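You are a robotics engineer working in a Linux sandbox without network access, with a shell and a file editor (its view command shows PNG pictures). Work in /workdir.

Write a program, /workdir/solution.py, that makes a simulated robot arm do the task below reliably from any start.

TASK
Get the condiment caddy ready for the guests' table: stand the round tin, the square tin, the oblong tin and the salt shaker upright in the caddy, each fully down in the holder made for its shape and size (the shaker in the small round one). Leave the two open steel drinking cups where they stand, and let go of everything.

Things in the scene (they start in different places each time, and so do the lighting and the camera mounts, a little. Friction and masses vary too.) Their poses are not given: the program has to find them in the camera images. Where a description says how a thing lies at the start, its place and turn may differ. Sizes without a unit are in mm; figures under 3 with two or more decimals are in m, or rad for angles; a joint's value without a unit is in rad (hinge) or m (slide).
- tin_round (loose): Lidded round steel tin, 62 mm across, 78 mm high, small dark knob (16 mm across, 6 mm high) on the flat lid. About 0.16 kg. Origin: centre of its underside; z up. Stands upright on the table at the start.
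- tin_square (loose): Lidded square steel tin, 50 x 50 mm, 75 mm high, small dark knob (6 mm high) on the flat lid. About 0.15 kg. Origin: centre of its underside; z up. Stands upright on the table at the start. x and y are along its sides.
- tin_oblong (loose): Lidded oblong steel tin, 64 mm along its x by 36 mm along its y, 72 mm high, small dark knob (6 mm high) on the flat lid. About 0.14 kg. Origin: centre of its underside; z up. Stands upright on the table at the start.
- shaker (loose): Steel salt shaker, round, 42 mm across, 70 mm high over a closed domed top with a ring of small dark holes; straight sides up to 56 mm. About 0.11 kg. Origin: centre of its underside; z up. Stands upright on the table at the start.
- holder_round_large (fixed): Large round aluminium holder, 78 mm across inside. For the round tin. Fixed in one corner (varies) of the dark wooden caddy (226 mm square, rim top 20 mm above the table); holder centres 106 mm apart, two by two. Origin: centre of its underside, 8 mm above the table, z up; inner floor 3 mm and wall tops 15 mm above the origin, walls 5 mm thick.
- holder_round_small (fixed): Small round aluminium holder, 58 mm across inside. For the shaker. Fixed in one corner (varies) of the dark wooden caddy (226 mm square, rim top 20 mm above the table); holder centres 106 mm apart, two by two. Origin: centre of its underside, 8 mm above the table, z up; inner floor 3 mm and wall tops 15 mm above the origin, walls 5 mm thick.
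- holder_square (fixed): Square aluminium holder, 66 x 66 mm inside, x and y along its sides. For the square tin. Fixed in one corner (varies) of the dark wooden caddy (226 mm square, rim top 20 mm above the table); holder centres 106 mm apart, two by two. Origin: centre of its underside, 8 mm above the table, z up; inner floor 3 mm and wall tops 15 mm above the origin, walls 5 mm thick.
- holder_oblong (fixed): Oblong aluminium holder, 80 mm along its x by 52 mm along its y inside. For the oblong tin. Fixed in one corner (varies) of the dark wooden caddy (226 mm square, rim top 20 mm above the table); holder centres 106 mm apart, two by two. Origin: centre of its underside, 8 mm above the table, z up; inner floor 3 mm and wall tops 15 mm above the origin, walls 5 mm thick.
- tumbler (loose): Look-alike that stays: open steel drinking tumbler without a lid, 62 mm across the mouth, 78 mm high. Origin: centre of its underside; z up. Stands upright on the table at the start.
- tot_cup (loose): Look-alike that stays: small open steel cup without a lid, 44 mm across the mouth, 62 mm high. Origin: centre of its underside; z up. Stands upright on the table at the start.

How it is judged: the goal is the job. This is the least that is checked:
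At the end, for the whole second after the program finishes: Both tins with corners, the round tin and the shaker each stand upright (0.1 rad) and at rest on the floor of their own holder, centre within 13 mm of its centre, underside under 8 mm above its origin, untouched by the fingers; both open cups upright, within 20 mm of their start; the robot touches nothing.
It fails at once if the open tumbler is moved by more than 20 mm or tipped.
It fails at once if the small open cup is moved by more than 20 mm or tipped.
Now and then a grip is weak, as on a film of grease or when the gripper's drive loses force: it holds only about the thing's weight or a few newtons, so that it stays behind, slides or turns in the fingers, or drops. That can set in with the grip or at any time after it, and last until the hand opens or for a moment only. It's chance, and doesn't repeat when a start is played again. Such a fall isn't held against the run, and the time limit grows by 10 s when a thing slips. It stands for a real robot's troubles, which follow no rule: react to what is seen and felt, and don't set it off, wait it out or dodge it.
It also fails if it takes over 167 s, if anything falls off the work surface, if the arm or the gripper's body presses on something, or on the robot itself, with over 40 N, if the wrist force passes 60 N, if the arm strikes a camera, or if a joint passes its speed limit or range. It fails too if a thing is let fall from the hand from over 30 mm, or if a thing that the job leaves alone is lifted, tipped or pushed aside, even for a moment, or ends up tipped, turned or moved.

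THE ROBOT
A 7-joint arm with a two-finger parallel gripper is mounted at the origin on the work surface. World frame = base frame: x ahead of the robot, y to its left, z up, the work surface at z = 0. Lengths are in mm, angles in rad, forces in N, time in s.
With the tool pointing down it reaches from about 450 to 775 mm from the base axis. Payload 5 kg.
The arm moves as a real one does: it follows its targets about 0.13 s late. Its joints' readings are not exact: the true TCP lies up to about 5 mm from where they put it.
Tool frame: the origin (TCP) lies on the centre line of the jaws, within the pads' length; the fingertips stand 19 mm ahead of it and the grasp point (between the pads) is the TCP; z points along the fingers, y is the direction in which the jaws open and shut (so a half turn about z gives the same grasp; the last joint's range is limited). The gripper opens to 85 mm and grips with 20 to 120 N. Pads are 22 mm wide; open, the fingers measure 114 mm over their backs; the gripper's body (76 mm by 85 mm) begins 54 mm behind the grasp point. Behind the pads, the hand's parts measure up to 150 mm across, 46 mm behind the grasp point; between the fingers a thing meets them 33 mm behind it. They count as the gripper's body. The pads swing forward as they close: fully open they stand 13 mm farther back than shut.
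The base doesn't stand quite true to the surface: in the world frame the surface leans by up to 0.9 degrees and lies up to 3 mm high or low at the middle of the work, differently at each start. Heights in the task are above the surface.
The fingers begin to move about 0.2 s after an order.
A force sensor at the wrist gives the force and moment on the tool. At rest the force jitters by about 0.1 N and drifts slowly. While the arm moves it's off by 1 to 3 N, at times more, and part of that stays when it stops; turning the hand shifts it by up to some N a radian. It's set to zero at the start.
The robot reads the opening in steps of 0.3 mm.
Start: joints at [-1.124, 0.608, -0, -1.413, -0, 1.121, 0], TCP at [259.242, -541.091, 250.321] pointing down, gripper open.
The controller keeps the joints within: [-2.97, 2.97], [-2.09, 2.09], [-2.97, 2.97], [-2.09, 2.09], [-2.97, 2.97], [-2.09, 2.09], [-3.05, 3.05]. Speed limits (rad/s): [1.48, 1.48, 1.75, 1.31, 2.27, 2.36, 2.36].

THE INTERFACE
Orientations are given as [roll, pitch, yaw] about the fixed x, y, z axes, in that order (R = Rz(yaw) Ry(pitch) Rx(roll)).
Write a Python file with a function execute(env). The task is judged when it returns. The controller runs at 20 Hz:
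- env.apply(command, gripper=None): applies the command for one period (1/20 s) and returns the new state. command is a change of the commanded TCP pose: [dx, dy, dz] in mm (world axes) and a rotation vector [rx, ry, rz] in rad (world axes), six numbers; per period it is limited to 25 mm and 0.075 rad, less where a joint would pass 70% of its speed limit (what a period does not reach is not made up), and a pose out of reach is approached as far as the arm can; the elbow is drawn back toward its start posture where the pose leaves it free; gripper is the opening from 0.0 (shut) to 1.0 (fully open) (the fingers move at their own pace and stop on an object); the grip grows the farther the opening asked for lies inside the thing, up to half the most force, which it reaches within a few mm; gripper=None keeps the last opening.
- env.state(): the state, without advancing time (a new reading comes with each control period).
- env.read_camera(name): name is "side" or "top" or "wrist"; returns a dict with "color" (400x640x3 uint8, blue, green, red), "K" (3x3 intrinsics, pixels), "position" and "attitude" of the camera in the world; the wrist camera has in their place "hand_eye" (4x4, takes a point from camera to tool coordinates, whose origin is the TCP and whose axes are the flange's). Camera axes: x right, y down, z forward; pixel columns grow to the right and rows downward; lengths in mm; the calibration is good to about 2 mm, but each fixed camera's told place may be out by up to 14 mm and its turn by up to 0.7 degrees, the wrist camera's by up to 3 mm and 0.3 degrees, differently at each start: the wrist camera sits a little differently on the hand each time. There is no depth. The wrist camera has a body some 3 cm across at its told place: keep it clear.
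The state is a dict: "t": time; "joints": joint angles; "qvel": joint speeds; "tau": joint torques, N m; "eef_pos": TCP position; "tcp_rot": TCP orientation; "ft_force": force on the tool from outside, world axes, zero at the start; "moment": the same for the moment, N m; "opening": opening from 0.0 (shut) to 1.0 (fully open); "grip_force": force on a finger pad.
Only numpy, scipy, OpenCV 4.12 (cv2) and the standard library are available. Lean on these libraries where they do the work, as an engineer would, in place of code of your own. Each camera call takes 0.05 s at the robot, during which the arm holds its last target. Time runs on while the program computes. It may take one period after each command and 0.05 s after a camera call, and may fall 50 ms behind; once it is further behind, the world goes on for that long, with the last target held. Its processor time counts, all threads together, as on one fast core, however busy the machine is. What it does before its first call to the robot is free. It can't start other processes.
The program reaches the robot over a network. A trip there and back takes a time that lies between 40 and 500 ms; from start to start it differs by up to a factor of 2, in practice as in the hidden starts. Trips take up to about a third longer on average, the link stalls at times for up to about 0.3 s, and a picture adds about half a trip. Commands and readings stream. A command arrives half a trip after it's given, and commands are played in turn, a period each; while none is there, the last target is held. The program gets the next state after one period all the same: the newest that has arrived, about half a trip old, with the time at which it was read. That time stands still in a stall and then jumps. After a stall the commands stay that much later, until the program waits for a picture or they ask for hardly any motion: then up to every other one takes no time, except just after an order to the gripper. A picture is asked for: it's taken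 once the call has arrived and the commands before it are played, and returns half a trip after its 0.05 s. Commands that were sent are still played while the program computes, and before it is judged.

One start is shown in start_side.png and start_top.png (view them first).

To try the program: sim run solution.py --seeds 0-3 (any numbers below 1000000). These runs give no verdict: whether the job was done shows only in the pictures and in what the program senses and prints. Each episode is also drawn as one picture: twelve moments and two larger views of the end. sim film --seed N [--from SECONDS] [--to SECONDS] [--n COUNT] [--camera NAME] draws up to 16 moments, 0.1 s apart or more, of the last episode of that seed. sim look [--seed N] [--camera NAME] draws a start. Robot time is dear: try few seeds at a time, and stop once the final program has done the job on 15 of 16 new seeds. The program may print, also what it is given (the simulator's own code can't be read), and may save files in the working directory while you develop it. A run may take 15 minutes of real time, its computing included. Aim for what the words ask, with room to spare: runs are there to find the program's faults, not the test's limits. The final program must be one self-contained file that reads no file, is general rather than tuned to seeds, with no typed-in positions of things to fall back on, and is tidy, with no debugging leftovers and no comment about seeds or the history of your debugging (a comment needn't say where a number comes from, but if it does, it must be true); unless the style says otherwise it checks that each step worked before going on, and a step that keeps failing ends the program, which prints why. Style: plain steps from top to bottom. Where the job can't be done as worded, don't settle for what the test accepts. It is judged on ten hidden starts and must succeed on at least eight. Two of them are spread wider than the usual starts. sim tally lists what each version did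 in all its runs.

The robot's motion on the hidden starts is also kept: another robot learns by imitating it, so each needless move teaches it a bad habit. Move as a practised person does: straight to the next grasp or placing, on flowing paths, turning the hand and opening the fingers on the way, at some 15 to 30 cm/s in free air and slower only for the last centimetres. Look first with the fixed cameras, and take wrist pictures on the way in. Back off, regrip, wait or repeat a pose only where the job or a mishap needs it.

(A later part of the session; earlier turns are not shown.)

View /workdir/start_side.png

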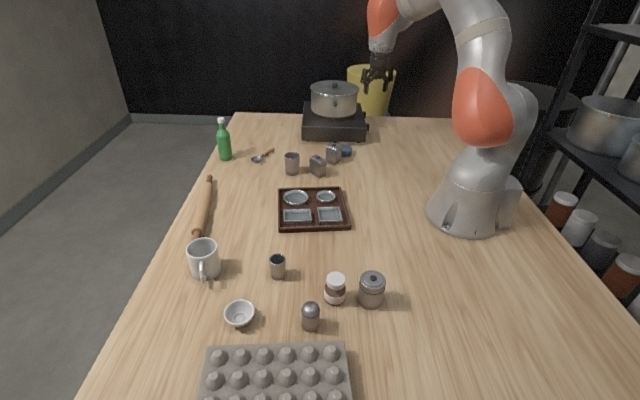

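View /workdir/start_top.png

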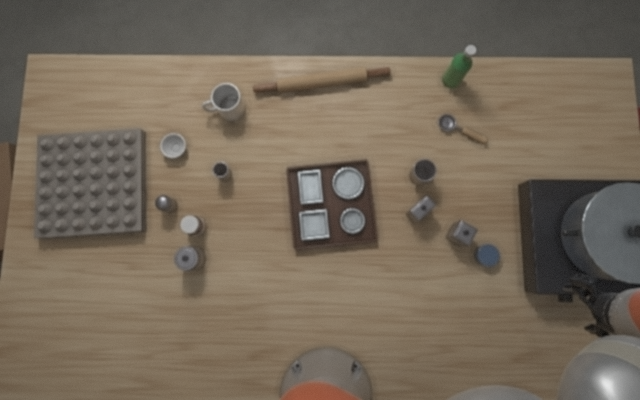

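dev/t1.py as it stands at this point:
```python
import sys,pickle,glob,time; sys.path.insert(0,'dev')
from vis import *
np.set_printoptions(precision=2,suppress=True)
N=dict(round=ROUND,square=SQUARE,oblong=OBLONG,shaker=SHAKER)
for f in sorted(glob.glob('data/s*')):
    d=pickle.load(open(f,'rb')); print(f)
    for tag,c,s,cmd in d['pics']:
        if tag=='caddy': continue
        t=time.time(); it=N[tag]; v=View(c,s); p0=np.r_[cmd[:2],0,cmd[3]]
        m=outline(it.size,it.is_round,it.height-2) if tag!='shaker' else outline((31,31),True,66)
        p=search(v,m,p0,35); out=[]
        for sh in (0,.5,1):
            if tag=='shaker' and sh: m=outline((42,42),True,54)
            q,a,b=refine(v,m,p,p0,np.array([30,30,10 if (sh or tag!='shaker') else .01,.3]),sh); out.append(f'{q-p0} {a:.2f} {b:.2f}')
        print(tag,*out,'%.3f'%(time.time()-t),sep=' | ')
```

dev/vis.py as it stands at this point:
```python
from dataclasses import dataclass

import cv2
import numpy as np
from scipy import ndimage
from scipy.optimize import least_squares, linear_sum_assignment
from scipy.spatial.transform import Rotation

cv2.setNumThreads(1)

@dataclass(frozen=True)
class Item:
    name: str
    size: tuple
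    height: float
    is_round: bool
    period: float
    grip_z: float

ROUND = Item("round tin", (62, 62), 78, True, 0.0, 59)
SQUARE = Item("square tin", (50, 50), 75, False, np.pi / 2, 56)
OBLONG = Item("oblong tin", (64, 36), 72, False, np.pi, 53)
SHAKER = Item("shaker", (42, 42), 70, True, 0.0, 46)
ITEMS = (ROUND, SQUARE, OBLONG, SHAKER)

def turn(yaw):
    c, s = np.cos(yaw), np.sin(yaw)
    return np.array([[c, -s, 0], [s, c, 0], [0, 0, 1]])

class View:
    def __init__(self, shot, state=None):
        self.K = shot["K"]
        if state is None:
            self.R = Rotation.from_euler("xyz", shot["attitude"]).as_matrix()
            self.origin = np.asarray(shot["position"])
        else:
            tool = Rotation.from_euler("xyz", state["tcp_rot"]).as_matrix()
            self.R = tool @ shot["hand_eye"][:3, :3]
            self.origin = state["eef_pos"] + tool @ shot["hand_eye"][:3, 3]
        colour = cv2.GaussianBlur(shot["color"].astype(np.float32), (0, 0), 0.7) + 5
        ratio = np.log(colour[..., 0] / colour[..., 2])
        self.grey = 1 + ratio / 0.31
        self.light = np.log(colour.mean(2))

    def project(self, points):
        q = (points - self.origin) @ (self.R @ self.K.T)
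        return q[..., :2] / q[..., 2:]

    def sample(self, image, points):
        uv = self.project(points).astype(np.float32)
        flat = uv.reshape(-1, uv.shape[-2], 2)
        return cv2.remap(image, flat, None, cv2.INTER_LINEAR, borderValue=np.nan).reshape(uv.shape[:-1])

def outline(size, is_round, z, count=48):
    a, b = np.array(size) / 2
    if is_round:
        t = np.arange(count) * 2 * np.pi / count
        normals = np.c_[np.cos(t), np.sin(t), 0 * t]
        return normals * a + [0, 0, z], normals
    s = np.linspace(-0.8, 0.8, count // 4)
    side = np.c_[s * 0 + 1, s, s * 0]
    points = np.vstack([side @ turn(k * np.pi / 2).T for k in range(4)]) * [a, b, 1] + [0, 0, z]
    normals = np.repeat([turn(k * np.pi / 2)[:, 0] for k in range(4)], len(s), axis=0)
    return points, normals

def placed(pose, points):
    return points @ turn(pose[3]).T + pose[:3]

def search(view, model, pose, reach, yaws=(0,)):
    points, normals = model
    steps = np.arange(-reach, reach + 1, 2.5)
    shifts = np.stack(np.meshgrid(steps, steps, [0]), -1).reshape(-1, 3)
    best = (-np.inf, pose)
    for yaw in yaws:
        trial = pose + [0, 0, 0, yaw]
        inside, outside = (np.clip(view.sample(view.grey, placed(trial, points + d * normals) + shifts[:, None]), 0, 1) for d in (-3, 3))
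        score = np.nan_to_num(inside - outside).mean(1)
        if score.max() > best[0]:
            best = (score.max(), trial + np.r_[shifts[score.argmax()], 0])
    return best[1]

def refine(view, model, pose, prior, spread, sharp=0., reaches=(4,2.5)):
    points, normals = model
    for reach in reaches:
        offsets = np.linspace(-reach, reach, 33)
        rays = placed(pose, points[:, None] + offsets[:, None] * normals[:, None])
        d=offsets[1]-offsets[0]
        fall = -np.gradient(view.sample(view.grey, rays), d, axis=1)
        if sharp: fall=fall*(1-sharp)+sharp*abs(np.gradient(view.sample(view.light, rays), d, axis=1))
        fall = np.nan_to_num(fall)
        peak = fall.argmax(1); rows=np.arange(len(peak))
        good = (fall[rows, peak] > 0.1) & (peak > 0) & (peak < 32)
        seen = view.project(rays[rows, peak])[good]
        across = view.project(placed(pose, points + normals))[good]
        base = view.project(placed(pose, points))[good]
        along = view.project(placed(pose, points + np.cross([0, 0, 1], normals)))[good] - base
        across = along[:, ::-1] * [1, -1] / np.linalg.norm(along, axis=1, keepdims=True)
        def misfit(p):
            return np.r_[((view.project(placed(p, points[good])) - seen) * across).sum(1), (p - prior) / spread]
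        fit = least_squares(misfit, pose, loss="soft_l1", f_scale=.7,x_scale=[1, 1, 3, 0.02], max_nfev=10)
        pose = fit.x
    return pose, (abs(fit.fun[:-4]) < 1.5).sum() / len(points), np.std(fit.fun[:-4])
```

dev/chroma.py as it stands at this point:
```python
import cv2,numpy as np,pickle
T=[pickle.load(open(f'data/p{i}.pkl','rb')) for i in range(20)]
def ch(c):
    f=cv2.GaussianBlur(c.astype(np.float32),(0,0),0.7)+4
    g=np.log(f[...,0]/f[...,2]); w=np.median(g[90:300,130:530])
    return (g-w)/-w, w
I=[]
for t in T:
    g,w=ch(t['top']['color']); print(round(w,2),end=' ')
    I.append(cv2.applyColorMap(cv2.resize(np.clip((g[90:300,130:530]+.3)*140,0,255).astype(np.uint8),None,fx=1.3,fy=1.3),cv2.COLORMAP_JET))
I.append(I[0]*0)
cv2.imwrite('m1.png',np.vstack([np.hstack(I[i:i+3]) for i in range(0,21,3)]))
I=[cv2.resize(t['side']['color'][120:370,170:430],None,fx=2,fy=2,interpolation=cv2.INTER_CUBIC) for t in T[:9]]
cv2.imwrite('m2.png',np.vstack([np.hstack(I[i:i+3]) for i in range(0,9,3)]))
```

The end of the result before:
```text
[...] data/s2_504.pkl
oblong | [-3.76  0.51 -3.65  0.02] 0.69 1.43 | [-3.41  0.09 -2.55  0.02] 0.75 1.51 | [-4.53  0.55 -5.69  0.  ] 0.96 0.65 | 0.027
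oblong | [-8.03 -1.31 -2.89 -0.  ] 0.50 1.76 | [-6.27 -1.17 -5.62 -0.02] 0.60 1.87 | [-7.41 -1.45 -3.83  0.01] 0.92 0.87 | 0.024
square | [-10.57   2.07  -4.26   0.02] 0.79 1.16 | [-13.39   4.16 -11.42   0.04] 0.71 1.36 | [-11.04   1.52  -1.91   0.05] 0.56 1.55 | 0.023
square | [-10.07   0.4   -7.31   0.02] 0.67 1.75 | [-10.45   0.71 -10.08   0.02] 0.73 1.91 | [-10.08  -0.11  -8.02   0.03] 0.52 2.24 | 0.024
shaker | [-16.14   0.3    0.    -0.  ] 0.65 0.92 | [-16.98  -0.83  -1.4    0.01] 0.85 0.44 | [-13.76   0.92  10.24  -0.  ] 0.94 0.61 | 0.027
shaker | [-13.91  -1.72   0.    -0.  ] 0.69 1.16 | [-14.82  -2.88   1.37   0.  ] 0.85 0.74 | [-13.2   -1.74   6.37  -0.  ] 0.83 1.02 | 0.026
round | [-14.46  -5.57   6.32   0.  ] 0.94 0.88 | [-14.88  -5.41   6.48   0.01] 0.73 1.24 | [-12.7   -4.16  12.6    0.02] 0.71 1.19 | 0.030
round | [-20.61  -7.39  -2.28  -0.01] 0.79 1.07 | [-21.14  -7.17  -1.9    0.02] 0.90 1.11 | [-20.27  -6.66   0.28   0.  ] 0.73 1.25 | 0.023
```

```bash
cd /workdir; sed -i 's/max_nfev=10/max_nfev=40/; s/        pose = fit.x/        pose = fit.x; view.seen=seen/' dev/vis.py; cat > dev/t1.py <<'E'
import sys,pickle,glob,time; sys.path.insert(0,'dev')
from vis import *
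np.set_printoptions(precision=2,suppress=True)
N=dict(round=ROUND,square=SQUARE,oblong=OBLONG,shaker=SHAKER); T=[]
for f in sorted(glob.glob('data/s*')):
    d=pickle.load(open(f,'rb')); print(f)
    for k,(tag,c,s,cmd) in enumerate(d['pics']):
        if tag=='caddy': continue
        t=time.time(); it=N[tag]; v=View(c,s); p0=np.r_[cmd[:2],0,cmd[3]]
        m=outline(it.size,it.is_round,it.height-2) if tag!='shaker' else outline((31,31),True,66)
        p=search(v,m,p0,35); out=[]
        for sh in (1,0):
            if tag=='shaker' : m=outline((42,42),True,54); sh=1
            q,a,b=refine(v,m,p,p0,np.array([30,30,10 if (sh or tag!='shaker') else .01,.3]),sh); out.append(f'{q-p0} {a:.2f} {b:.2f}')
        print(tag,*out,'%.3f'%(time.time()-t),sep=' | ')
        if k%2:
            im=cv2.resize(c['color'],None,fx=4,fy=4,interpolation=cv2.INTER_CUBIC); uv=v.project(placed(q,m[0]))*4+1.5
            for u in uv: cv2.circle(im,tuple(u.astype(int)),2,(0,0,255),-1)
            for u in v.seen*4+1.5: cv2.circle(im,tuple(u.astype(int)),2,(0,255,0),-1)
            T.append(cv2.getRectSubPix(im,(440,440),tuple(uv.mean(0))))
cv2.imwrite('m1.png',np.vstack([np.hstack(T[i:i+4]) for i in (0,4,8)]))
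E
python3 dev/t1.py
```

View /workdir/m1.png

```text
data/s0_558.pkl
square | [ 13.88 -17.65 -11.55   0.04] 0.73 1.15 | [ 14.75 -18.75  -6.41   0.02] 0.77 1.11 | 0.022
square | [ 14.52 -21.02  -1.79   0.05] 0.67 1.47 | [ 11.37 -19.94  -8.4    0.01] 0.83 1.75 | 0.019
oblong | [ 16.22 -13.5   -7.32  -0.08] 0.92 0.77 | [ 13.81 -17.11   0.39  -0.06] 0.88 0.98 | 0.019
oblong | [ 18.09 -14.44  -8.24  -0.06] 0.94 0.74 | [ 14.41 -18.6    0.61  -0.04] 0.90 0.98 | 0.019
shaker | [12.73 -6.18 11.62 -0.  ] 1.00 0.48 | [12.73 -6.18 11.62 -0.  ] 1.00 0.48 | 0.028
shaker | [13.88 -8.39  7.2   0.  ] 0.96 0.45 | [13.88 -8.39  7.2   0.  ] 0.96 0.45 | 0.032
round | [ 9.35 -9.73  1.42 -0.01] 0.73 1.17 | [ 9.49 -9.56  1.57  0.  ] 0.88 0.93 | 0.018
round | [  9.94 -10.5    1.26  -0.01] 0.67 1.46 | [  9.06 -10.89   0.12   0.  ] 0.67 1.37 | 0.017
data/s1_522.pkl
shaker | [ 6.35  6.58  6.76 -0.  ] 0.90 0.60 | [ 6.35  6.58  6.76 -0.  ] 0.90 0.60 | 0.021
shaker | [4.55 4.36 6.09 0.  ] 0.96 0.72 | [4.55 4.36 6.09 0.  ] 0.96 0.72 | 0.023
square | [ -1.27  18.38 -17.8   -0.  ] 0.96 0.64 | [ -0.84  16.29 -13.9   -0.  ] 0.94 0.68 | 0.019
square | [ 2.28  7.79 -3.25  0.02] 0.50 1.98 | [ 3.03  8.89 -6.33 -0.03] 0.48 1.70 | 0.020
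round | [-0.07 15.16 -3.27  0.07] 0.73 0.92 | [ 2.69 12.51  1.51  0.01] 0.96 0.88 | 0.027
round | [2.84 9.24 3.94 0.01] 0.69 1.75 | [2.13 9.66 0.45 0.  ] 0.73 1.29 | 0.020
oblong | [ -8.37  13.64 -13.22   0.01] 0.85 0.79 | [-5.08 13.1  -5.01  0.01] 0.88 0.83 | 0.018
oblong | [ -6.77  10.6  -11.85   0.01] 0.79 1.14 | [-4.12 10.26 -6.84  0.01] 0.94 0.81 | 0.019
data/s2_504.pkl
oblong | [-4.53  0.55 -5.69  0.  ] 0.96 0.65 | [-3.76  0.51 -3.65  0.02] 0.69 1.43 | 0.018
oblong | [-7.41 -1.45 -3.83  0.01] 0.92 0.87 | [-8.03 -1.31 -2.89 -0.  ] 0.50 1.76 | 0.017
square | [-11.04   1.52  -1.91   0.05] 0.56 1.55 | [-10.57   2.07  -4.26   0.02] 0.79 1.16 | 0.017
square | [-10.08  -0.11  -8.02   0.03] 0.52 2.24 | [-10.07   0.4   -7.31   0.02] 0.67 1.75 | 0.017
shaker | [-13.66   0.87  10.65  -0.  ] 0.96 0.54 | [-13.66   0.87  10.65  -0.  ] 0.96 0.54 | 0.023
shaker | [-12.98  -1.71   6.66  -0.01] 0.88 1.03 | [-12.98  -1.71   6.66  -0.01] 0.88 1.03 | 0.023
round | [-13.26  -4.26  11.43   0.01] 0.67 1.17 | [-14.64  -5.49   5.92   0.01] 0.90 0.99 | 0.025
round | [-20.27  -6.66   0.28   0.  ] 0.73 1.25 | [-20.61  -7.39  -2.28  -0.01] 0.79 1.07 | 0.016
```

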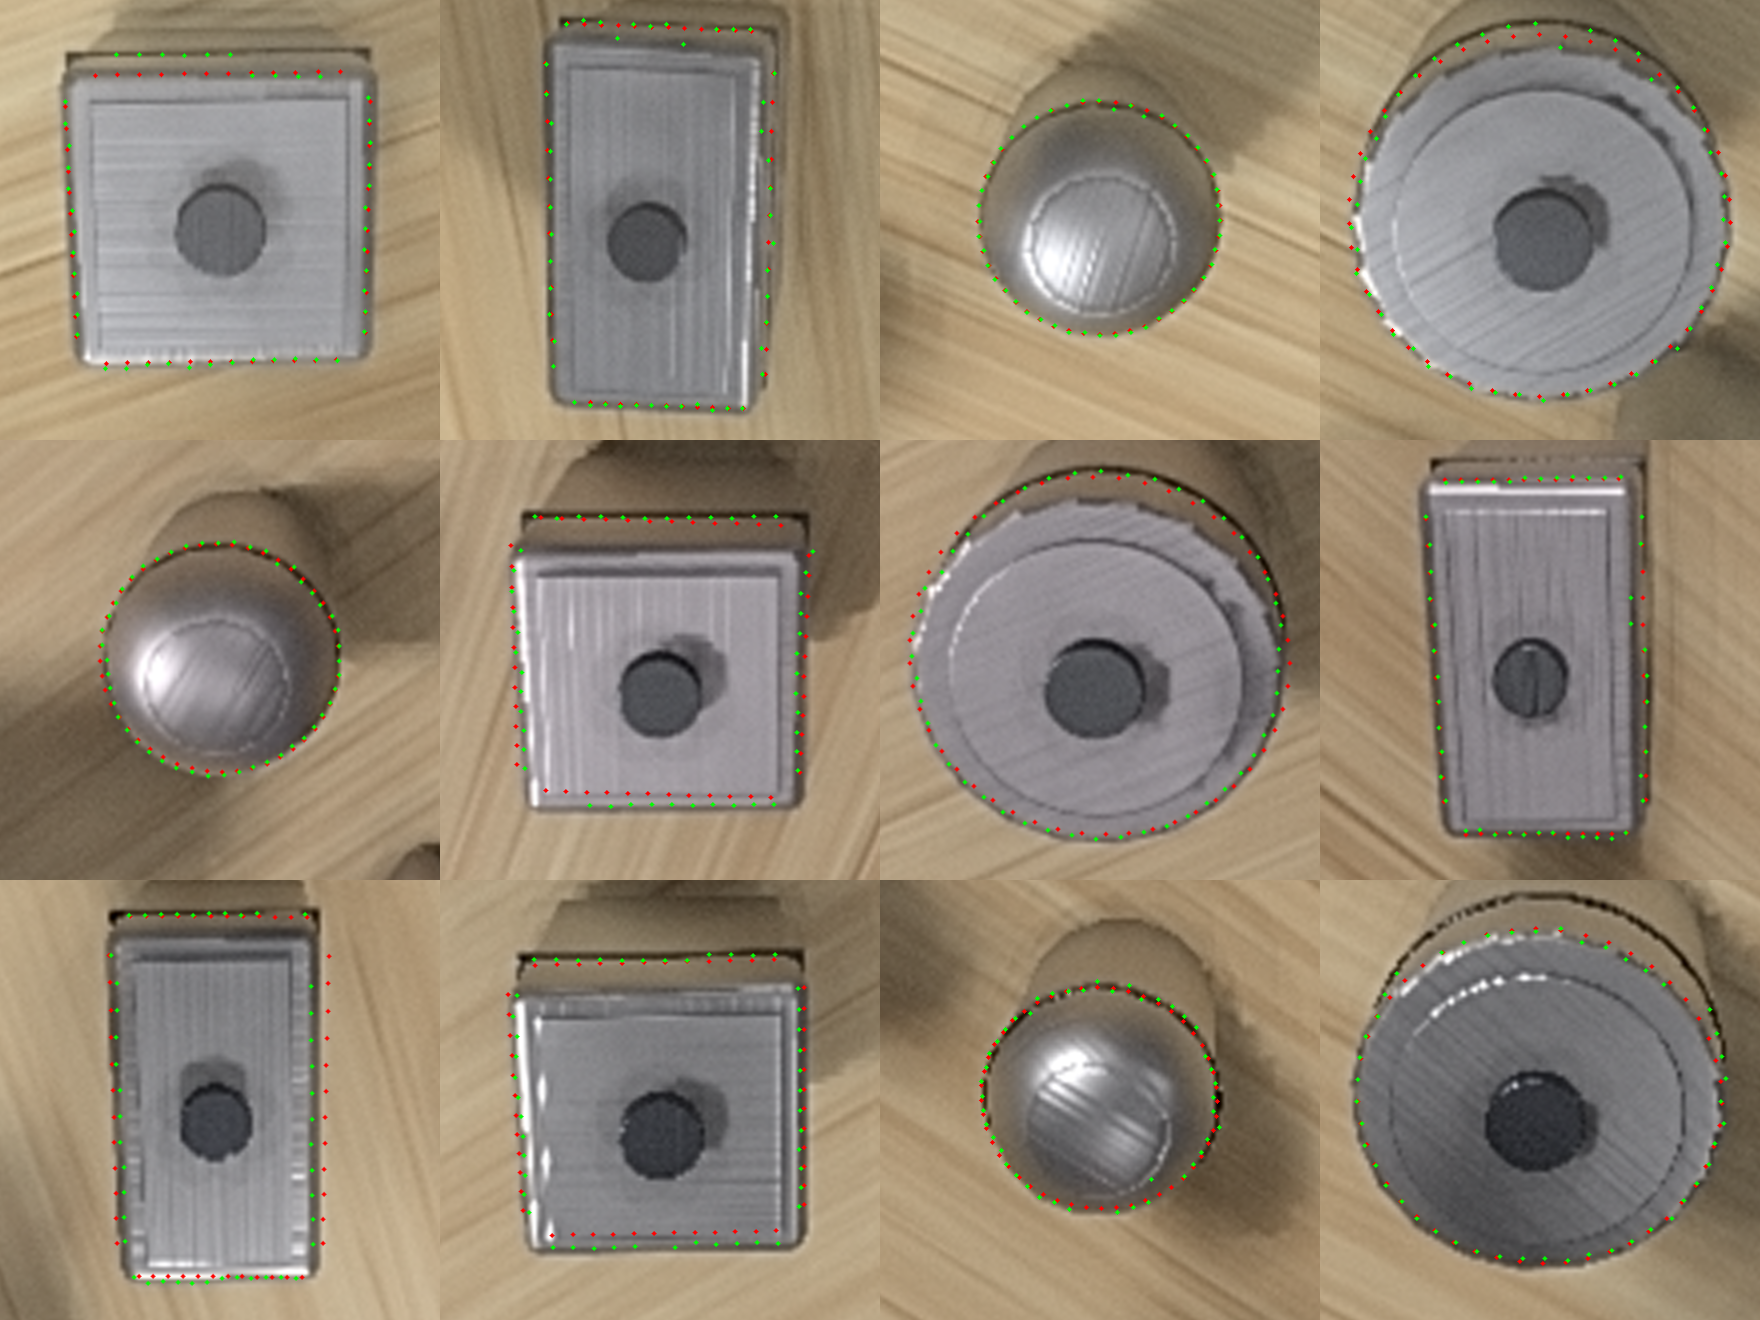

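```bash
cd /workdir; python3 - <<'E'
s=open('dev/vis.py').read()
s=s.replace('''        colour = cv2.GaussianBlur(shot["color"].astype(np.float32), (0, 0), 0.7) + 5
''','''        sharp = shot["color"].astype(np.float32) + 5
        colour = cv2.GaussianBlur(sharp, (0, 0), 0.7 if state is None else 1.3)
''').replace("self.light = np.log(colour.mean(2))","self.light = np.log(cv2.GaussianBlur(sharp.mean(2), (0, 0), 0.7))")
a=s.index("        fall = -np.gradient"); b=s.index("        seen = view")
s=s[:a]+'''        rows=np.arange(len(points))
        if sharp:
            fall = np.nan_to_num(abs(np.gradient(view.sample(view.light, rays), d, axis=1))); peak=fall.argmax(1)
            good = (fall[rows, peak] > 0.05) & (peak > 0) & (peak < 32)
        else:
            g=view.sample(view.grey, rays)
            hi,lo=g[:,:4].mean(1),g[:,-4:].mean(1)
            peak=np.minimum((g>(hi+lo)[:,None]/2).sum(1),32)
            good=hi-lo>.4
'''+s[b:]
s=s.replace("reaches=(4,2.5)","reaches=(5,4)")
open('dev/vis.py','w').write(s)
E
python3 dev/t1.py
```

View /workdir/m1.png

```text
data/s0_558.pkl
square | [ 14.79 -17.93  -8.56   0.02] 0.65 1.42 | [ 14.94 -18.92  -3.23   0.02] 1.00 0.24 | 0.023
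square | [ 13.71 -20.77  -3.47   0.05] 0.60 1.93 | [ 12.27 -20.33  -3.9    0.01] 1.00 0.25 | 0.021
oblong | [ 16.35 -13.57  -7.49  -0.08] 0.90 1.19 | [ 14.15 -16.06   0.11  -0.06] 1.00 0.22 | 0.020
oblong | [ 17.73 -14.86  -7.08  -0.06] 0.79 1.91 | [ 15.36 -17.03  -1.82  -0.05] 1.00 0.38 | 0.018
shaker | [12.7  -6.16 11.2  -0.  ] 0.90 0.79 | [12.7  -6.16 11.2  -0.  ] 0.90 0.79 | 0.024
shaker | [13.85 -8.39  6.73  0.  ] 0.88 1.01 | [13.85 -8.39  6.73  0.  ] 0.88 1.01 | 0.028
round | [10.04 -9.48  2.89 -0.01] 0.75 1.24 | [  8.77 -10.13   1.49   0.  ] 1.00 0.28 | 0.021
round | [ 10.19 -10.36   1.77  -0.  ] 0.67 1.81 | [  7.78 -11.87  -1.17  -0.  ] 1.00 0.40 | 0.018
data/s1_522.pkl
shaker | [6.28 6.49 6.25 0.  ] 0.90 1.21 | [6.28 6.49 6.25 0.  ] 0.90 1.21 | 0.024
shaker | [ 4.52  4.25  5.84 -0.  ] 0.94 0.69 | [ 4.52  4.25  5.84 -0.  ] 0.94 0.69 | 0.025
square | [ -1.32  18.24 -17.3    0.  ] 0.96 0.57 | [-0.21 13.29 -5.14 -0.02] 1.00 0.44 | 0.018
square | [ 2.87  9.01 -6.63 -0.  ] 0.42 2.22 | [  1.89  13.84 -10.11  -0.  ] 0.98 0.42 | 0.019
round | [ 0.99 14.49 -1.51  0.01] 0.71 1.58 | [ 1.19 13.86 -0.72 -0.  ] 1.00 0.30 | 0.019
round | [2.82 8.93 4.03 0.01] 0.60 1.85 | [-0.13 11.75 -2.36  0.06] 1.00 0.40 | 0.026
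oblong | [ -8.34  13.5  -13.05   0.01] 0.85 0.88 | [-4.24 14.06 -0.9   0.02] 1.00 0.62 | 0.020
oblong | [ -6.48  10.52 -11.38   0.01] 0.77 1.59 | [-3.67 11.21 -4.56  0.01] 1.00 0.65 | 0.018
data/s2_504.pkl
oblong | [-4.59  0.41 -5.19  0.  ] 0.92 0.95 | [-3.74  2.95 -7.49  0.  ] 1.00 0.60 | 0.018
oblong | [-7.24 -1.28 -4.03  0.  ] 0.85 1.57 | [-6.29  1.57 -8.66  0.01] 1.00 0.80 | 0.018
square | [-12.28   2.48  -4.86   0.06] 0.60 1.95 | [-12.43   3.34  -6.47   0.04] 1.00 0.32 | 0.017
square | [-9.97 -0.15 -5.55  0.03] 0.35 2.91 | [-13.81   2.86  -9.62   0.02] 1.00 0.47 | 0.022
shaker | [-13.6    0.96  10.61  -0.  ] 0.92 0.78 | [-13.6    0.96  10.61  -0.  ] 0.92 0.78 | 0.026
shaker | [-12.48  -1.61   8.25   0.  ] 0.96 0.74 | [-12.48  -1.61   8.25   0.  ] 0.96 0.74 | 0.026
round | [-13.14  -4.1   11.62   0.01] 0.73 1.33 | [-17.52  -6.48   1.95  -0.  ] 1.00 0.36 | 0.023
round | [-14.07  -4.68   9.12   0.01] 0.50 1.84 | [-20.1   -7.16  -0.74   0.01] 1.00 0.53 | 0.023
```

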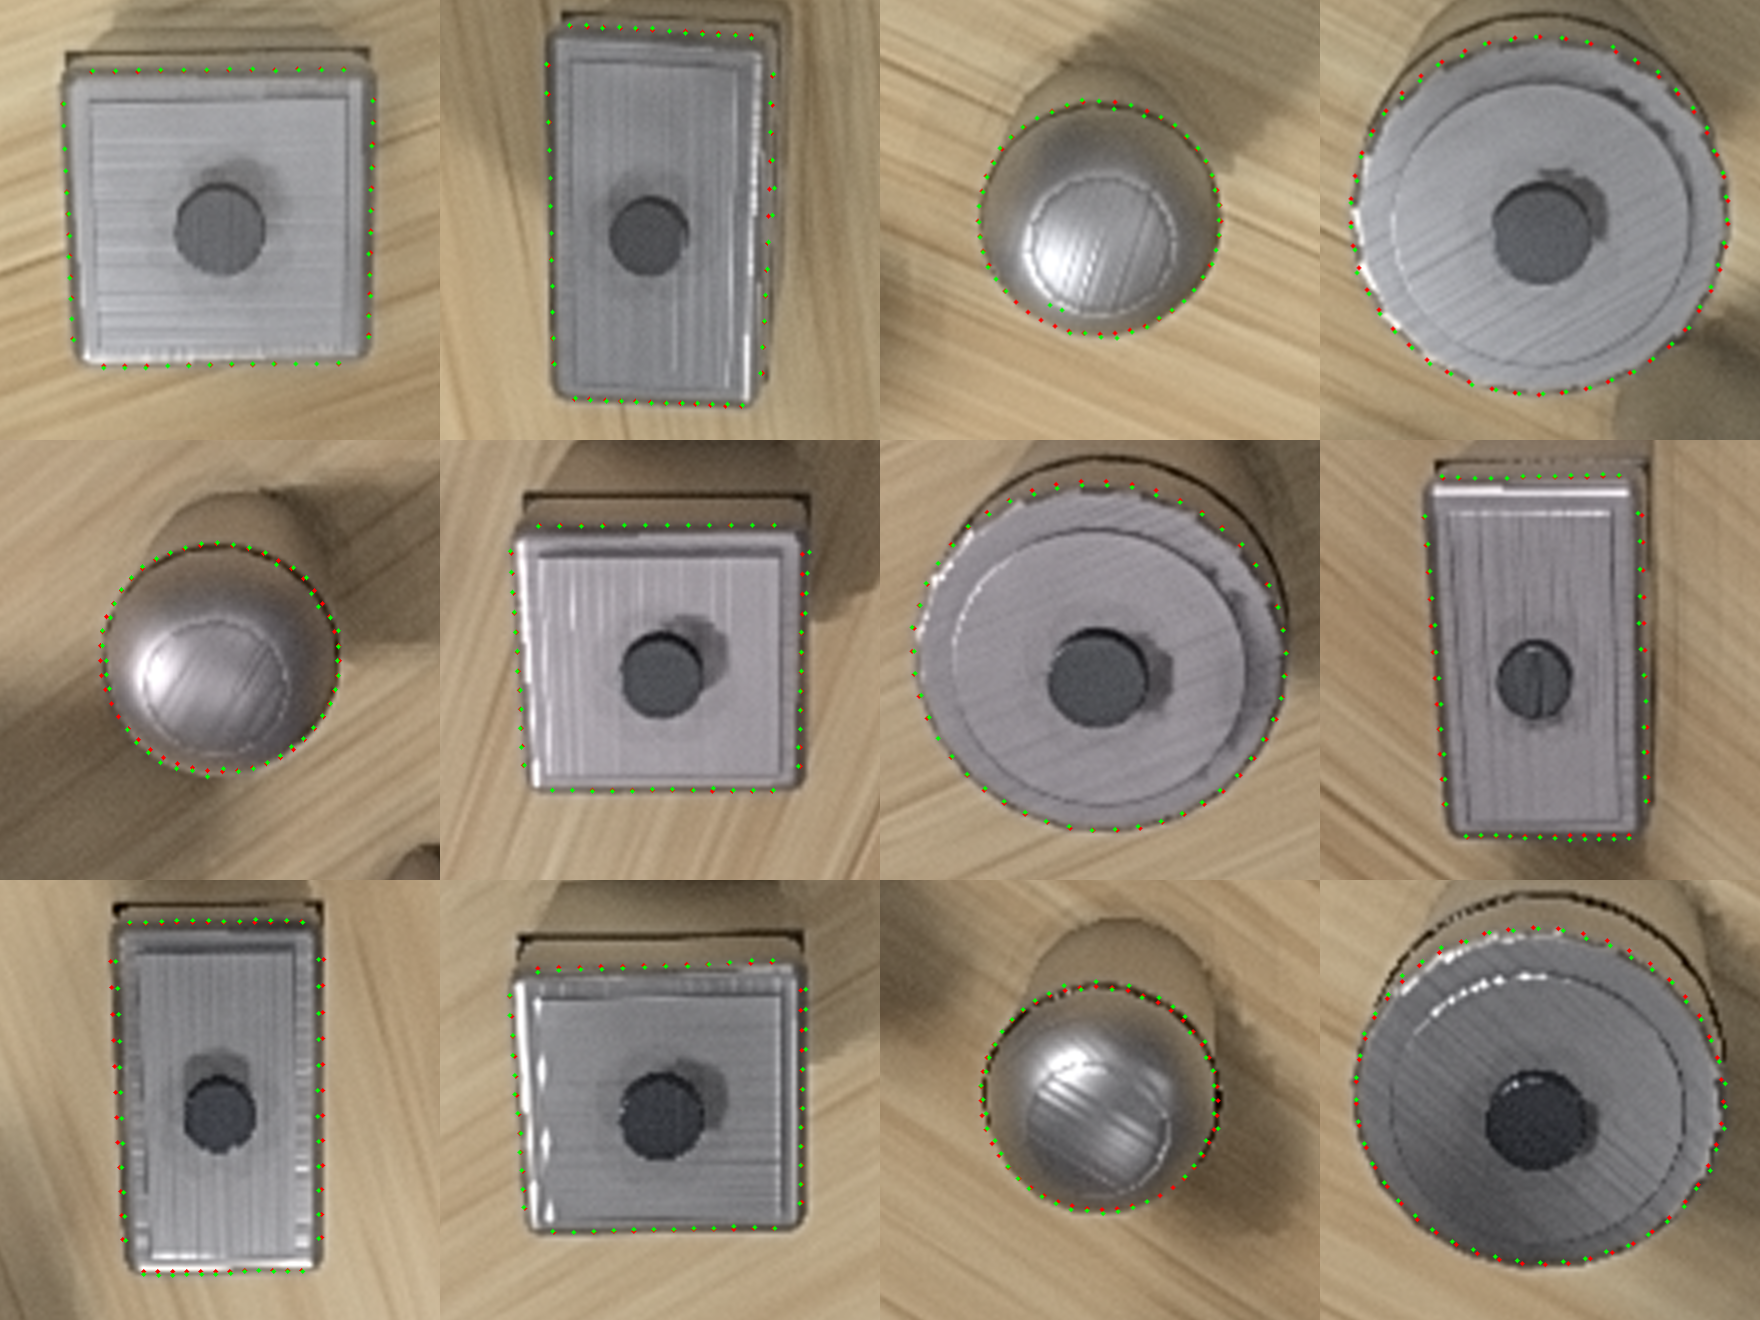

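```bash
cd /workdir; cat > solution.py <<'E'
"""Stand three tins and a salt shaker in their holders in the condiment caddy."""
from dataclasses import dataclass

import cv2
import numpy as np
from scipy import ndimage
from scipy.optimize import least_squares, linear_sum_assignment
from scipy.spatial.transform import Rotation

cv2.setNumThreads(1)


@dataclass(frozen=True)
class Item:
    name: str
    size: tuple
    height: float
    period: float
    grip_z: float
    cap: tuple
    cap_z: float


ROUND = Item("round tin", (62, 62), 78, 0.0, 60, (62, 62), 76)
SQUARE = Item("square tin", (50, 50), 75, np.pi / 2, 57, (49, 49), 73)
OBLONG = Item("oblong tin", (64, 36), 72, np.pi, 54, (63, 35), 70)
SHAKER = Item("shaker", (42, 42), 70, 0.0, 48, (31, 31), 66)
ITEMS = (ROUND, SQUARE, OBLONG, SHAKER)

PERIOD = 0.05
FULL_OPENING = 85.0
CRUISE_Z = 175.0
FLOOR_Z = 11.0
WALL_Z = 23.0


class Failure(Exception):
    pass


def turn(yaw):
    c, s = np.cos(yaw), np.sin(yaw)
    return np.array([[c, -s, 0], [s, c, 0], [0, 0, 1]])


def placed(pose, points):
    return points @ turn(pose[3]).T + pose[:3]


def nearest_turn(angle, target, period):
    return target if period == 0 else angle + period * np.round((target - angle) / period)


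def outline(size, is_round, z, count=48):
    a, b = np.array(size) / 2
    if is_round:
        t = np.arange(count) * 2 * np.pi / count
        normals = np.c_[np.cos(t), np.sin(t), 0 * t]
        return normals * a + [0, 0, z], normals
    s = np.linspace(-0.8, 0.8, count // 4)
    side = np.c_[s * 0 + 1, s, s * 0]
    points = np.vstack([side @ turn(k * np.pi / 2).T for k in range(4)]) * [a, b, 1] + [0, 0, z]
    normals = np.repeat([turn(k * np.pi / 2)[:, 0] for k in range(4)], len(s), axis=0)
    return points, normals


class View:
    def __init__(self, shot, state=None):
        self.K = shot["K"]
        if state is None:
            self.R = Rotation.from_euler("xyz", shot["attitude"]).as_matrix()
            self.origin = np.asarray(shot["position"])
        else:
            tool = Rotation.from_euler("xyz", state["tcp_rot"]).as_matrix()
            self.R = tool @ shot["hand_eye"][:3, :3]
            self.origin = state["eef_pos"] + tool @ shot["hand_eye"][:3, 3]
        colour = shot["color"].astype(np.float32) + 5
        b, g, r = cv2.split(cv2.log(cv2.GaussianBlur(colour, (0, 0), 0.6 if state is None else 1.3)))
        wood = np.median((r - b)[80:260:4, 130:530:4]) if state is None else 0.32
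        self.grey = 1 - (r - b) / wood
        self.red = (r + b - 2 * g) / 0.25
        self.light = g

    def project(self, points):
        q = (points - self.origin) @ (self.R @ self.K.T)
        return q[..., :2] / q[..., 2:]

    def sample(self, image, points):
        uv = self.project(points).astype(np.float32)
        flat = uv.reshape(-1, uv.shape[-2], 2)
        return cv2.remap(image, flat, None, cv2.INTER_LINEAR, borderValue=np.nan).reshape(uv.shape[:-1])


def search(view, model, pose, reach, yaws=(0,)):
    points, normals = model
    steps = np.arange(-reach, reach + 1, 2.5)
    shifts = np.stack(np.meshgrid(steps, steps, [0]), -1).reshape(-1, 3)
    best = (-np.inf, pose)
    for yaw in yaws:
        trial = pose + [0, 0, 0, yaw]
        inside, outside = (np.clip(view.sample(view.grey, placed(trial, points + d * normals) + shifts[:, None]), 0, 1)
                           for d in (-3, 3))
        score = np.nan_to_num(inside - outside).mean(1)
        if score.max() > best[0]:
            best = (score.max(), trial + np.r_[shifts[score.argmax()], 0])
    return best[1]


def refine(view, model, pose, prior, spread):
    points, normals = model
    for reach in (5, 4):
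        offsets = np.linspace(-reach, reach, 33)
        rays = placed(pose, points[:, None] + offsets[:, None] * normals[:, None])
        level = view.sample(view.grey, rays)
        inside, outside = level[:, :4].mean(1), level[:, -4:].mean(1)
        good = inside - outside > 0.4
        edge = np.minimum((level > (inside + outside)[:, None] / 2).sum(1), 32)
        seen = view.project(rays[np.arange(len(rays)), edge])[good]
        along = (view.project(placed(pose, points + np.cross([0, 0, 1], normals))) - view.project(placed(pose, points)))[good]
        across = along[:, ::-1] * [1, -1] / np.linalg.norm(along, axis=1, keepdims=True)

        def misfit(p):
            return np.r_[((view.project(placed(p, points[good])) - seen) * across).sum(1), (p - prior) / spread]

        fit = least_squares(misfit, pose, loss="soft_l1", f_scale=0.7, x_scale=[1, 1, 3, 0.02], max_nfev=15)
        pose = fit.x
    return pose, (abs(fit.fun[:-4]) < 1.5).sum() / len(points)


CELL = 2.0
GRID = np.stack(np.meshgrid(np.arange(150, 900, CELL), np.arange(-620, 620, CELL), indexing="ij"), -1)


def find_blobs(view, z):
    points = np.dstack([GRID, np.full(GRID.shape[:2], z)])
    grey = np.nan_to_num(view.sample(view.grey, points))
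    light = np.nan_to_num(view.sample(view.light, points))
    smooth = cv2.GaussianBlur(grey, (0, 0), 1.5)
    ground = cv2.morphologyEx(smooth, cv2.MORPH_OPEN, np.ones((51, 51), np.uint8)).clip(0)
    cores, _ = ndimage.label(smooth - ground > 0.55)
    blobs = []
    for index, box in enumerate(ndimage.find_objects(cores), 1):
        box = tuple(slice(max(s.start - 8, 0), s.stop + 8) for s in box)
        core = cores[box] == index
        if not 150 < core.sum() * CELL ** 2 < 8000:
            continue
        half = (np.percentile(smooth[box][core], 85) + np.median(ground[box][core])) / 2
        mask = ndimage.binary_dilation(core, iterations=3) & (grey[box] > half)
        centre = GRID[box][mask].mean(0)
        spot = (GRID[box] - centre) @ [1, 1j]
        radius, inner, shade = abs(spot), spot[mask], light[box]
        two, four = ((inner ** n).sum() / (abs(inner) ** n).sum() for n in (2, 4))
        ring = np.median(shade[(radius > 10) & (radius < 15)])
        blobs.append(dict(
            centre=centre, across=2 * CELL * np.sqrt(mask.sum() / np.pi), two=two, four=four,
            knob=shade[radius < 7].min() - ring, glint=shade[radius < 14].max() - np.median(shade[radius < 20]),
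            bright=ring - np.median(light[::6, ::6])))
    return blobs, smooth > 0.5


def blob_cost(item, blob):
    two, four = abs(blob["two"]), abs(blob["four"])
    if item is SHAKER:
        terms = [(blob["across"] - 35) / 3, (two - 0.12) / 0.08, min(blob["glint"] - 0.7, 0) / 0.12,
                 min(blob["knob"] - 0.1, 0) / 0.1]
    else:
        across, want_two, want_four = {ROUND: (62, 0.04, 0.03), SQUARE: (55, 0.05, 0.3), OBLONG: (53, 0.5, 0.12)}[item]
        terms = [(blob["across"] - across) / 2.5, (two - want_two) / 0.06, (four - want_four) / 0.06,
                 max(blob["knob"] + 0.55, 0) / 0.1, min(blob["bright"] + 0.4, 0) / 0.12]
    return np.sum(np.square(terms))


def find_items(view, items):
    blobs, clutter = find_blobs(view, 74)
    blobs = [b for b in blobs if 330 < np.hypot(*b["centre"]) < 830]
    cost = np.array([[blob_cost(item, b) for b in blobs] for item in items])
    found = {}
    for i, j in zip(*linear_sum_assignment(np.minimum(cost, 60))):
        if cost[i, j] < 60:
            blob = blobs[j]
            yaw = np.angle(blob["two"]) / 2 if items[i] is OBLONG else np.angle(-blob["four"]) / 4
            found[items[i]] = np.r_[blob["centre"], 0, yaw]
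    return found, clutter


def find_caddy(view):
    blobs, _ = find_blobs(view, WALL_Z)
    blobs = [b for b in blobs if 60 < b["across"] < 98]
    centres = np.array([b["centre"] for b in blobs])
    gaps = np.linalg.norm(centres[:, None] - centres, axis=2)
    groups = [np.argsort(row)[:4] for row in gaps]
    best = (np.inf, None)
    from itertools import combinations
    for group in combinations(range(len(blobs)), 4):
        sides = np.sort(gaps[np.ix_(group, group)][np.triu_indices(4, 1)])
        error = abs(sides - [106, 106, 106, 106, 150, 150]).max()
        if error < best[0]:
            best = (error, group)
    if best[0] > 10:
        raise Failure("the caddy's four holders were not seen")
    four = [blobs[i] for i in best[1]]
    centre = np.mean([b["centre"] for b in four], axis=0)
    yaw = np.angle(-sum(((b["centre"] - centre) @ [1, 1j]) ** 4 for b in four)) / 4
    looks = {ROUND: (88, 0, 0), SQUARE: (86, 0, 0.35), OBLONG: (84, 0.35, 0.15), SHAKER: (68, 0, 0)}
    cost = [[np.sum(np.square((np.array([b["across"], abs(b["two"]), abs(b["four"])]) - looks[item]) / [4, 0.06, 0.06]))
             for b in four] for item in ITEMS]
    holders = {}
    for i, j in zip(*linear_sum_assignment(cost)):
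        corner = 53 * np.sign(turn(-yaw)[:2, :2] @ (four[j]["centre"] - centre))
        along = nearest_turn(0, np.angle(four[j]["two"]) / 2 - yaw, np.pi / 2) if ITEMS[i] is OBLONG else 0
        holders[ITEMS[i]] = np.r_[corner, 0, along]
    return np.r_[centre, 0, yaw], holders


def caddy_model(holders):
    parts = [outline(np.add(item.size, 26), item.period == 0, WALL_Z, 40) for item in holders]
    return (np.vstack([placed(h, p[0]) for h, p in zip(holders.values(), parts)]),
            np.vstack([p[1] @ turn(h[3]).T for h, p in zip(holders.values(), parts)]))


def elbow(poses):
    span = poses[:, 0] ** 2 + poses[:, 1] ** 2 + (poses[:, 2] - 80) ** 2
    return np.arccos(np.clip((span - 420 ** 2 - 400 ** 2) / (2 * 420 * 400), -1, 1))


class Arm:
    def __init__(self, env):
        self.env = env
        self.state = env.state()
        self.pose = np.r_[self.state["eef_pos"], self.state["tcp_rot"][2]]

    def step(self, pose, opening=None):
        change = pose - self.pose
        self.state = self.env.apply(np.r_[change[:3], 0, 0, change[3]],
                                    None if opening is None else float(np.clip(opening / FULL_OPENING, 0, 1)))
        self.pose = np.array(pose)

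    def plan(self, *legs):
        poses, times = [self.pose[None]], [[0.0]]
        for goal, speed in legs:
            line = np.linspace(poses[-1][-1], goal, 30)
            move = np.diff(line, axis=0)
            spans = np.max([np.linalg.norm(move[:, :3], axis=1) / speed, abs(move[:, 3]) / 1.1,
                            abs(np.diff(elbow(line))) / 0.75], axis=0) + 1e-6
            poses.append(line[1:])
            times.append(times[-1][-1] + np.cumsum(spans))
        poses, times = np.vstack(poses), np.concatenate(times)
        window = np.hanning(11)[1:-1]
        ticks = np.arange(2 - len(window), np.ceil(times[-1] / PERIOD) + len(window)) * PERIOD
        return np.transpose([np.convolve(np.interp(ticks, times, axis), window / window.sum(), "valid") for axis in poses.T])

    def move(self, *legs, opening=None):
        for pose in self.plan(*legs):
            self.step(pose, opening)

    def look(self):
        for _ in range(2):
            self.step(self.pose)
        shot = self.env.read_camera("wrist")
        self.state = self.env.state()
        return View(shot, self.state)

    @property
    def opening(self):
        return self.state["opening"] * FULL_OPENING


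def execute(env):
    np.set_printoptions(precision=2, suppress=True)
    arm = Arm(env)
    top = View(env.read_camera("top"))
    caddy, holders = find_caddy(top)
    poses, clutter = find_items(top, ITEMS)
    spread = np.array([20, 20, 8, 0.1])
    for item in sorted(poses, key=lambda i: poses[i][1]):
        rough = poses[item]
        width = item.size[1]
        yaw = nearest_turn(rough[3], np.arctan2(rough[1], rough[0]) / 2, item.period)
        rough[3] = yaw
        hover = np.r_[rough[:2] - 20 * turn(yaw)[:2, 0], CRUISE_Z - 10, yaw]
        rise = np.r_[arm.pose[:2], max(arm.pose[2], 135), arm.pose[3]]
        arm.move((rise, 200), (hover, 270), opening=width + 20)
        view = arm.look()
        model = outline(item.cap, item.period == 0, item.cap_z)
        pose, share = refine(view, model, search(view, model, rough, 35), rough,
                             np.array([30, 30, 0.05 if item is SHAKER else 10, 0.3 if item.period else 0.001]))
        print(item.name, rough, pose, share)
        grasp = pose + [0, 0, item.grip_z, 0]
        arm.move((grasp + [0, 0, 55, 0], 200), (grasp + [0, 0, 15, 0], 180), (grasp, 80))
        for _ in range(24):
            arm.step(arm.pose, width - 12)
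        print("  grip", arm.opening, arm.state["grip_force"])
        h = holders[item]
        goal = np.r_[placed(caddy, h[:3]), nearest_turn(caddy[3] + h[3], arm.pose[3], item.period)]
        hover = np.r_[goal[:2] - 20 * turn(goal[3])[:2, 0], item.grip_z + 120, goal[3]]
        arm.move((grasp + [0, 0, 110, 0], 200), (hover, 250))
        view = arm.look()
        model = caddy_model(holders)
        caddy, share = refine(view, model, search(view, model, caddy, 35 if spread[0] > 5 else 5), caddy, spread)
        spread = np.array([2, 2, 2, 0.01])
        print("  caddy", caddy, share, arm.opening)
        goal = np.r_[placed(caddy, h[:3]), nearest_turn(caddy[3] + h[3], arm.pose[3], item.period)]
        goal[2] += FLOOR_Z + item.grip_z
        arm.move((goal + [0, 0, 85, 0], 200), (goal + [0, 0, 30, 0], 200), (goal + [0, 0, 9, 0], 80))
        for _ in range(8):
            arm.step(arm.pose)
        base = arm.state["ft_force"][2]
        while arm.pose[2] > goal[2] - 15 and arm.state["ft_force"][2] - base < 3:
            arm.step(arm.pose - [0, 0, 0.4, 0])
        print("  contact", arm.state["eef_pos"][2] - goal[2], arm.pose[2] - goal[2])
        for _ in range(10):
            arm.step(arm.pose)
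        for _ in range(20):
            arm.step(arm.pose, width + 14)
    arm.move((arm.pose + [0, 0, 110, 0], 200))
    arm.look()
    env.read_camera("top")
E
cat > dev/wrap.py <<'E'
import sys,re
src=open(sys.argv[1] if len(sys.argv)>1 else '/workdir/solution.py').read()
open('/workdir/dev/logged.py','w').write(src+'''

_execute=execute
def execute(env):
    import pickle,traceback
    L=dict(log=[],pics=[])
    class E:
        def state(s): return env.state()
        def apply(s,c,gripper=None):
            st=env.apply(c,gripper); L['log'].append((np.array(c),gripper,st)); return st
        def read_camera(s,n):
            c=env.read_camera(n); L['pics'].append((n,c,env.state(),len(L['log']))); return c
    try: _execute(E())
    except Exception: traceback.print_exc(); print(traceback.format_exc())
    p=L['pics'][0][1]['position']; tag='%d_%d'%(p[0]*10,abs(p[1])*10)
    print('log',tag,'t',env.state()['t'])
    pickle.dump(L,open('/workdir/data/r_%s.pkl'%tag,'wb'))
''')
E
cat > dev/t2.py <<'E'
import sys,pickle,glob,time; sys.path.insert(0,'.')
import solution as S, numpy as np
np.set_printoptions(precision=1,suppress=True)
for i in range(20):
    d=pickle.load(open(f'data/p{i}.pkl','rb')); t=time.time(); v=S.View(d['top'])
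    c,h=S.find_caddy(v); f,_=S.find_items(v,S.ITEMS); t=time.time()-t
    B=[b for b in S.find_blobs(v,74)[0] if 330<np.hypot(*b['centre'])<830]
    print(i,'%.2f'%t,c,h[S.OBLONG][3].round(2),[np.sort([S.blob_cost(it,b) for b in B])[:2] for it in S.ITEMS],[int(np.hypot(*p[:2])) for p in f.values()])
E
python3 dev/t2.py
```

```text
0 0.07 [510.8  19.2   0.    0.2] 0.0 [array([ 0.9, 25.2]), array([ 0.3, 27.7]), array([ 0.9, 59.2]), array([ 1.1, 16.7])] [658, 669, 456, 579]
1 0.05 [511.5  71.1   0.   -0.3] 0.0 [array([ 0.2, 22.3]), array([ 0.6, 27.1]), array([ 2.1, 71. ]), array([ 1.2, 14.8])] [629, 730, 595, 700]
2 0.05 [512.5 -50.5   0.   -0.2] 0.0 [array([ 1.5, 27.5]), array([ 1.5, 37.8]), array([ 5.3, 68.8]), array([ 1.4, 12.6])] [673, 700, 678, 511]
3 0.05 [623.2  -1.4   0.   -0.2] 0.0 [array([ 0.6, 29.6]), array([ 0. , 23.5]), array([ 3.2, 36.1]), array([ 0.6, 13.7])] [610, 544, 679, 464]
4 0.05 [531.4   5.5   0.    0. ] 0.0 [array([ 0.2, 24.1]), array([ 0.4, 26.5]), array([ 1.5, 63. ]), array([ 0.2, 13.2])] [611, 561, 545, 653]
5 0.05 [583.7 -28.3   0.   -0.1] 0.0 [array([ 0.1, 29.2]), array([ 0.1, 31.3]), array([ 3.1, 63.4]), array([ 0.4, 13.7])] [632, 553, 592, 657]
6 0.06 [530.5 -13.9   0.   -0.1] 0.0 [array([ 0.1, 16.7]), array([ 1.9, 29.8]), array([ 1. , 73.8]), array([ 0.9, 28.4])] [645, 541, 692, 585]
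7 0.05 [573.7  -4.7   0.   -0.1] 0.0 [array([ 0.1, 31. ]), array([ 1.2, 27.4]), array([ 2.2, 45.1]), array([ 0.9, 16.3])] [630, 593, 486, 508]
8 0.06 [664.6 -12.7   0.    0.1] 0.0 [array([ 0.7, 32.5]), array([ 4.8, 25.8]), array([ 3.9, 46.5]), array([ 0.9, 13.6])] [711, 670, 566, 484]
9 0.05 [538.9  92.3   0.    0.1] 0.0 [array([0.4, 9.3]), array([ 1.7, 28.4]), array([ 1. , 62.4]), array([ 7. , 20.5])] [501, 690, 646, 565]
10 0.05 [490.3   3.8   0.   -0.2] 0.0 [array([ 0.3, 20.9]), array([ 1., 28.]), array([ 1., 66.]), array([ 0.4, 12.1])] [604, 451, 571, 597]
11 0.06 [ 557.4 -109.8    0.    -0.2] 0.0 [array([ 0.4, 21.1]), array([ 0.4, 23.8]), array([ 1. , 63.9]), array([ 0.7, 26.6])] [586, 670, 420, 608]
12 0.05 [524.9  49.3   0.   -0.2] 0.0 [array([ 0.1, 19.6]), array([ 0.3, 27.6]), array([ 0.4, 68.6]), array([ 1.1, 31.3])] [525, 547, 530, 669]
13 0.06 [656.9  33.4   0.   -0.1] 0.0 [array([ 0.1, 17.5]), array([ 1.5, 29.6]), array([ 0.9, 68.2]), array([ 0. , 16.5])] [546, 552, 662, 683]
Traceback (most recent call last):
  File "/workdir/dev/t2.py", line 6, in <module>
    c,h=S.find_caddy(v); f,_=S.find_items(v,S.ITEMS); t=time.time()-t
        ~~~~~~~~~~~~^^^
  File "/workdir/solution.py", line 200, in find_caddy
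    raise Failure("the caddy's four holders were not seen")
solution.Failure: the caddy's four holders were not seen
```

```bash
cd /workdir; python3 -c "
import pickle,solution as S,numpy as np
d=pickle.load(open('data/p14.pkl','rb')); v=S.View(d['top'])
for b in S.find_blobs(v,23)[0]: print(b['centre'].round(),round(b['across']))
"; python3 dev/wrap.py; sim run dev/logged.py --seeds 1-2
```

```text
[ 358. -369.] 59
[386. 365.] 59
[387. 205.] 56
[ 426. -305.] 61
[460. 419.] 65
[509.  16.] 93
[530. -89.] 97
[ 577. -218.] 43
[602. 375.] 58
[614.  35.] 76
[ 596. -298.] 36
[634. -70.] 98
[631. 453.] 74
[ 710. -346.] 52
[830. 367.] 94
[ 843. -226.] 48
[ 881. -245.] 36
seed 1: stopped at 11.41 s: the force at the wrist passed 60 N (11.41 s, 0.07 s of it while the program computed)
  peaks (forces smoothed over 0.04 s; joint_speed as a share of its limit): {'wrist_N': 60.91, 'joint_speed': 0.41}
  printed:
    square tin [ 538.95 -397.38    0.     -0.32] [ 552.67 -417.74    2.07   -0.32] 1.0
      grip 49.07107728337236 64.36412930488586
      caddy [522.01   5.09   7.63   0.23] 0.48125 49.07107728337236
      contact -4.702111463334077 -7.400000000000219
seed 2: stopped at 11.12 s: the force at the wrist passed 60 N (11.12 s, 0.07 s of it while the program computed)
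  peaks (forces smoothed over 0.04 s; joint_speed as a share of its limit): {'wrist_N': 61.35, 'joint_speed': 0.61}
  printed:
    oblong tin [ 531.59 -421.16    0.     -1.86] [ 525.5  -420.56   -2.18   -1.86] 1.0
      grip 35.177459016393435 61.68949484825134
      caddy [504.85 -49.36   3.61  -0.21] 0.575 35.177459016393435
      contact -1.4683668208600835 -5.000000000000192
seed 1 drawn, picture: /workdir/pics/film_25_1.png
seed 2 drawn, picture: /workdir/pics/film_25_2.png
2 run
```

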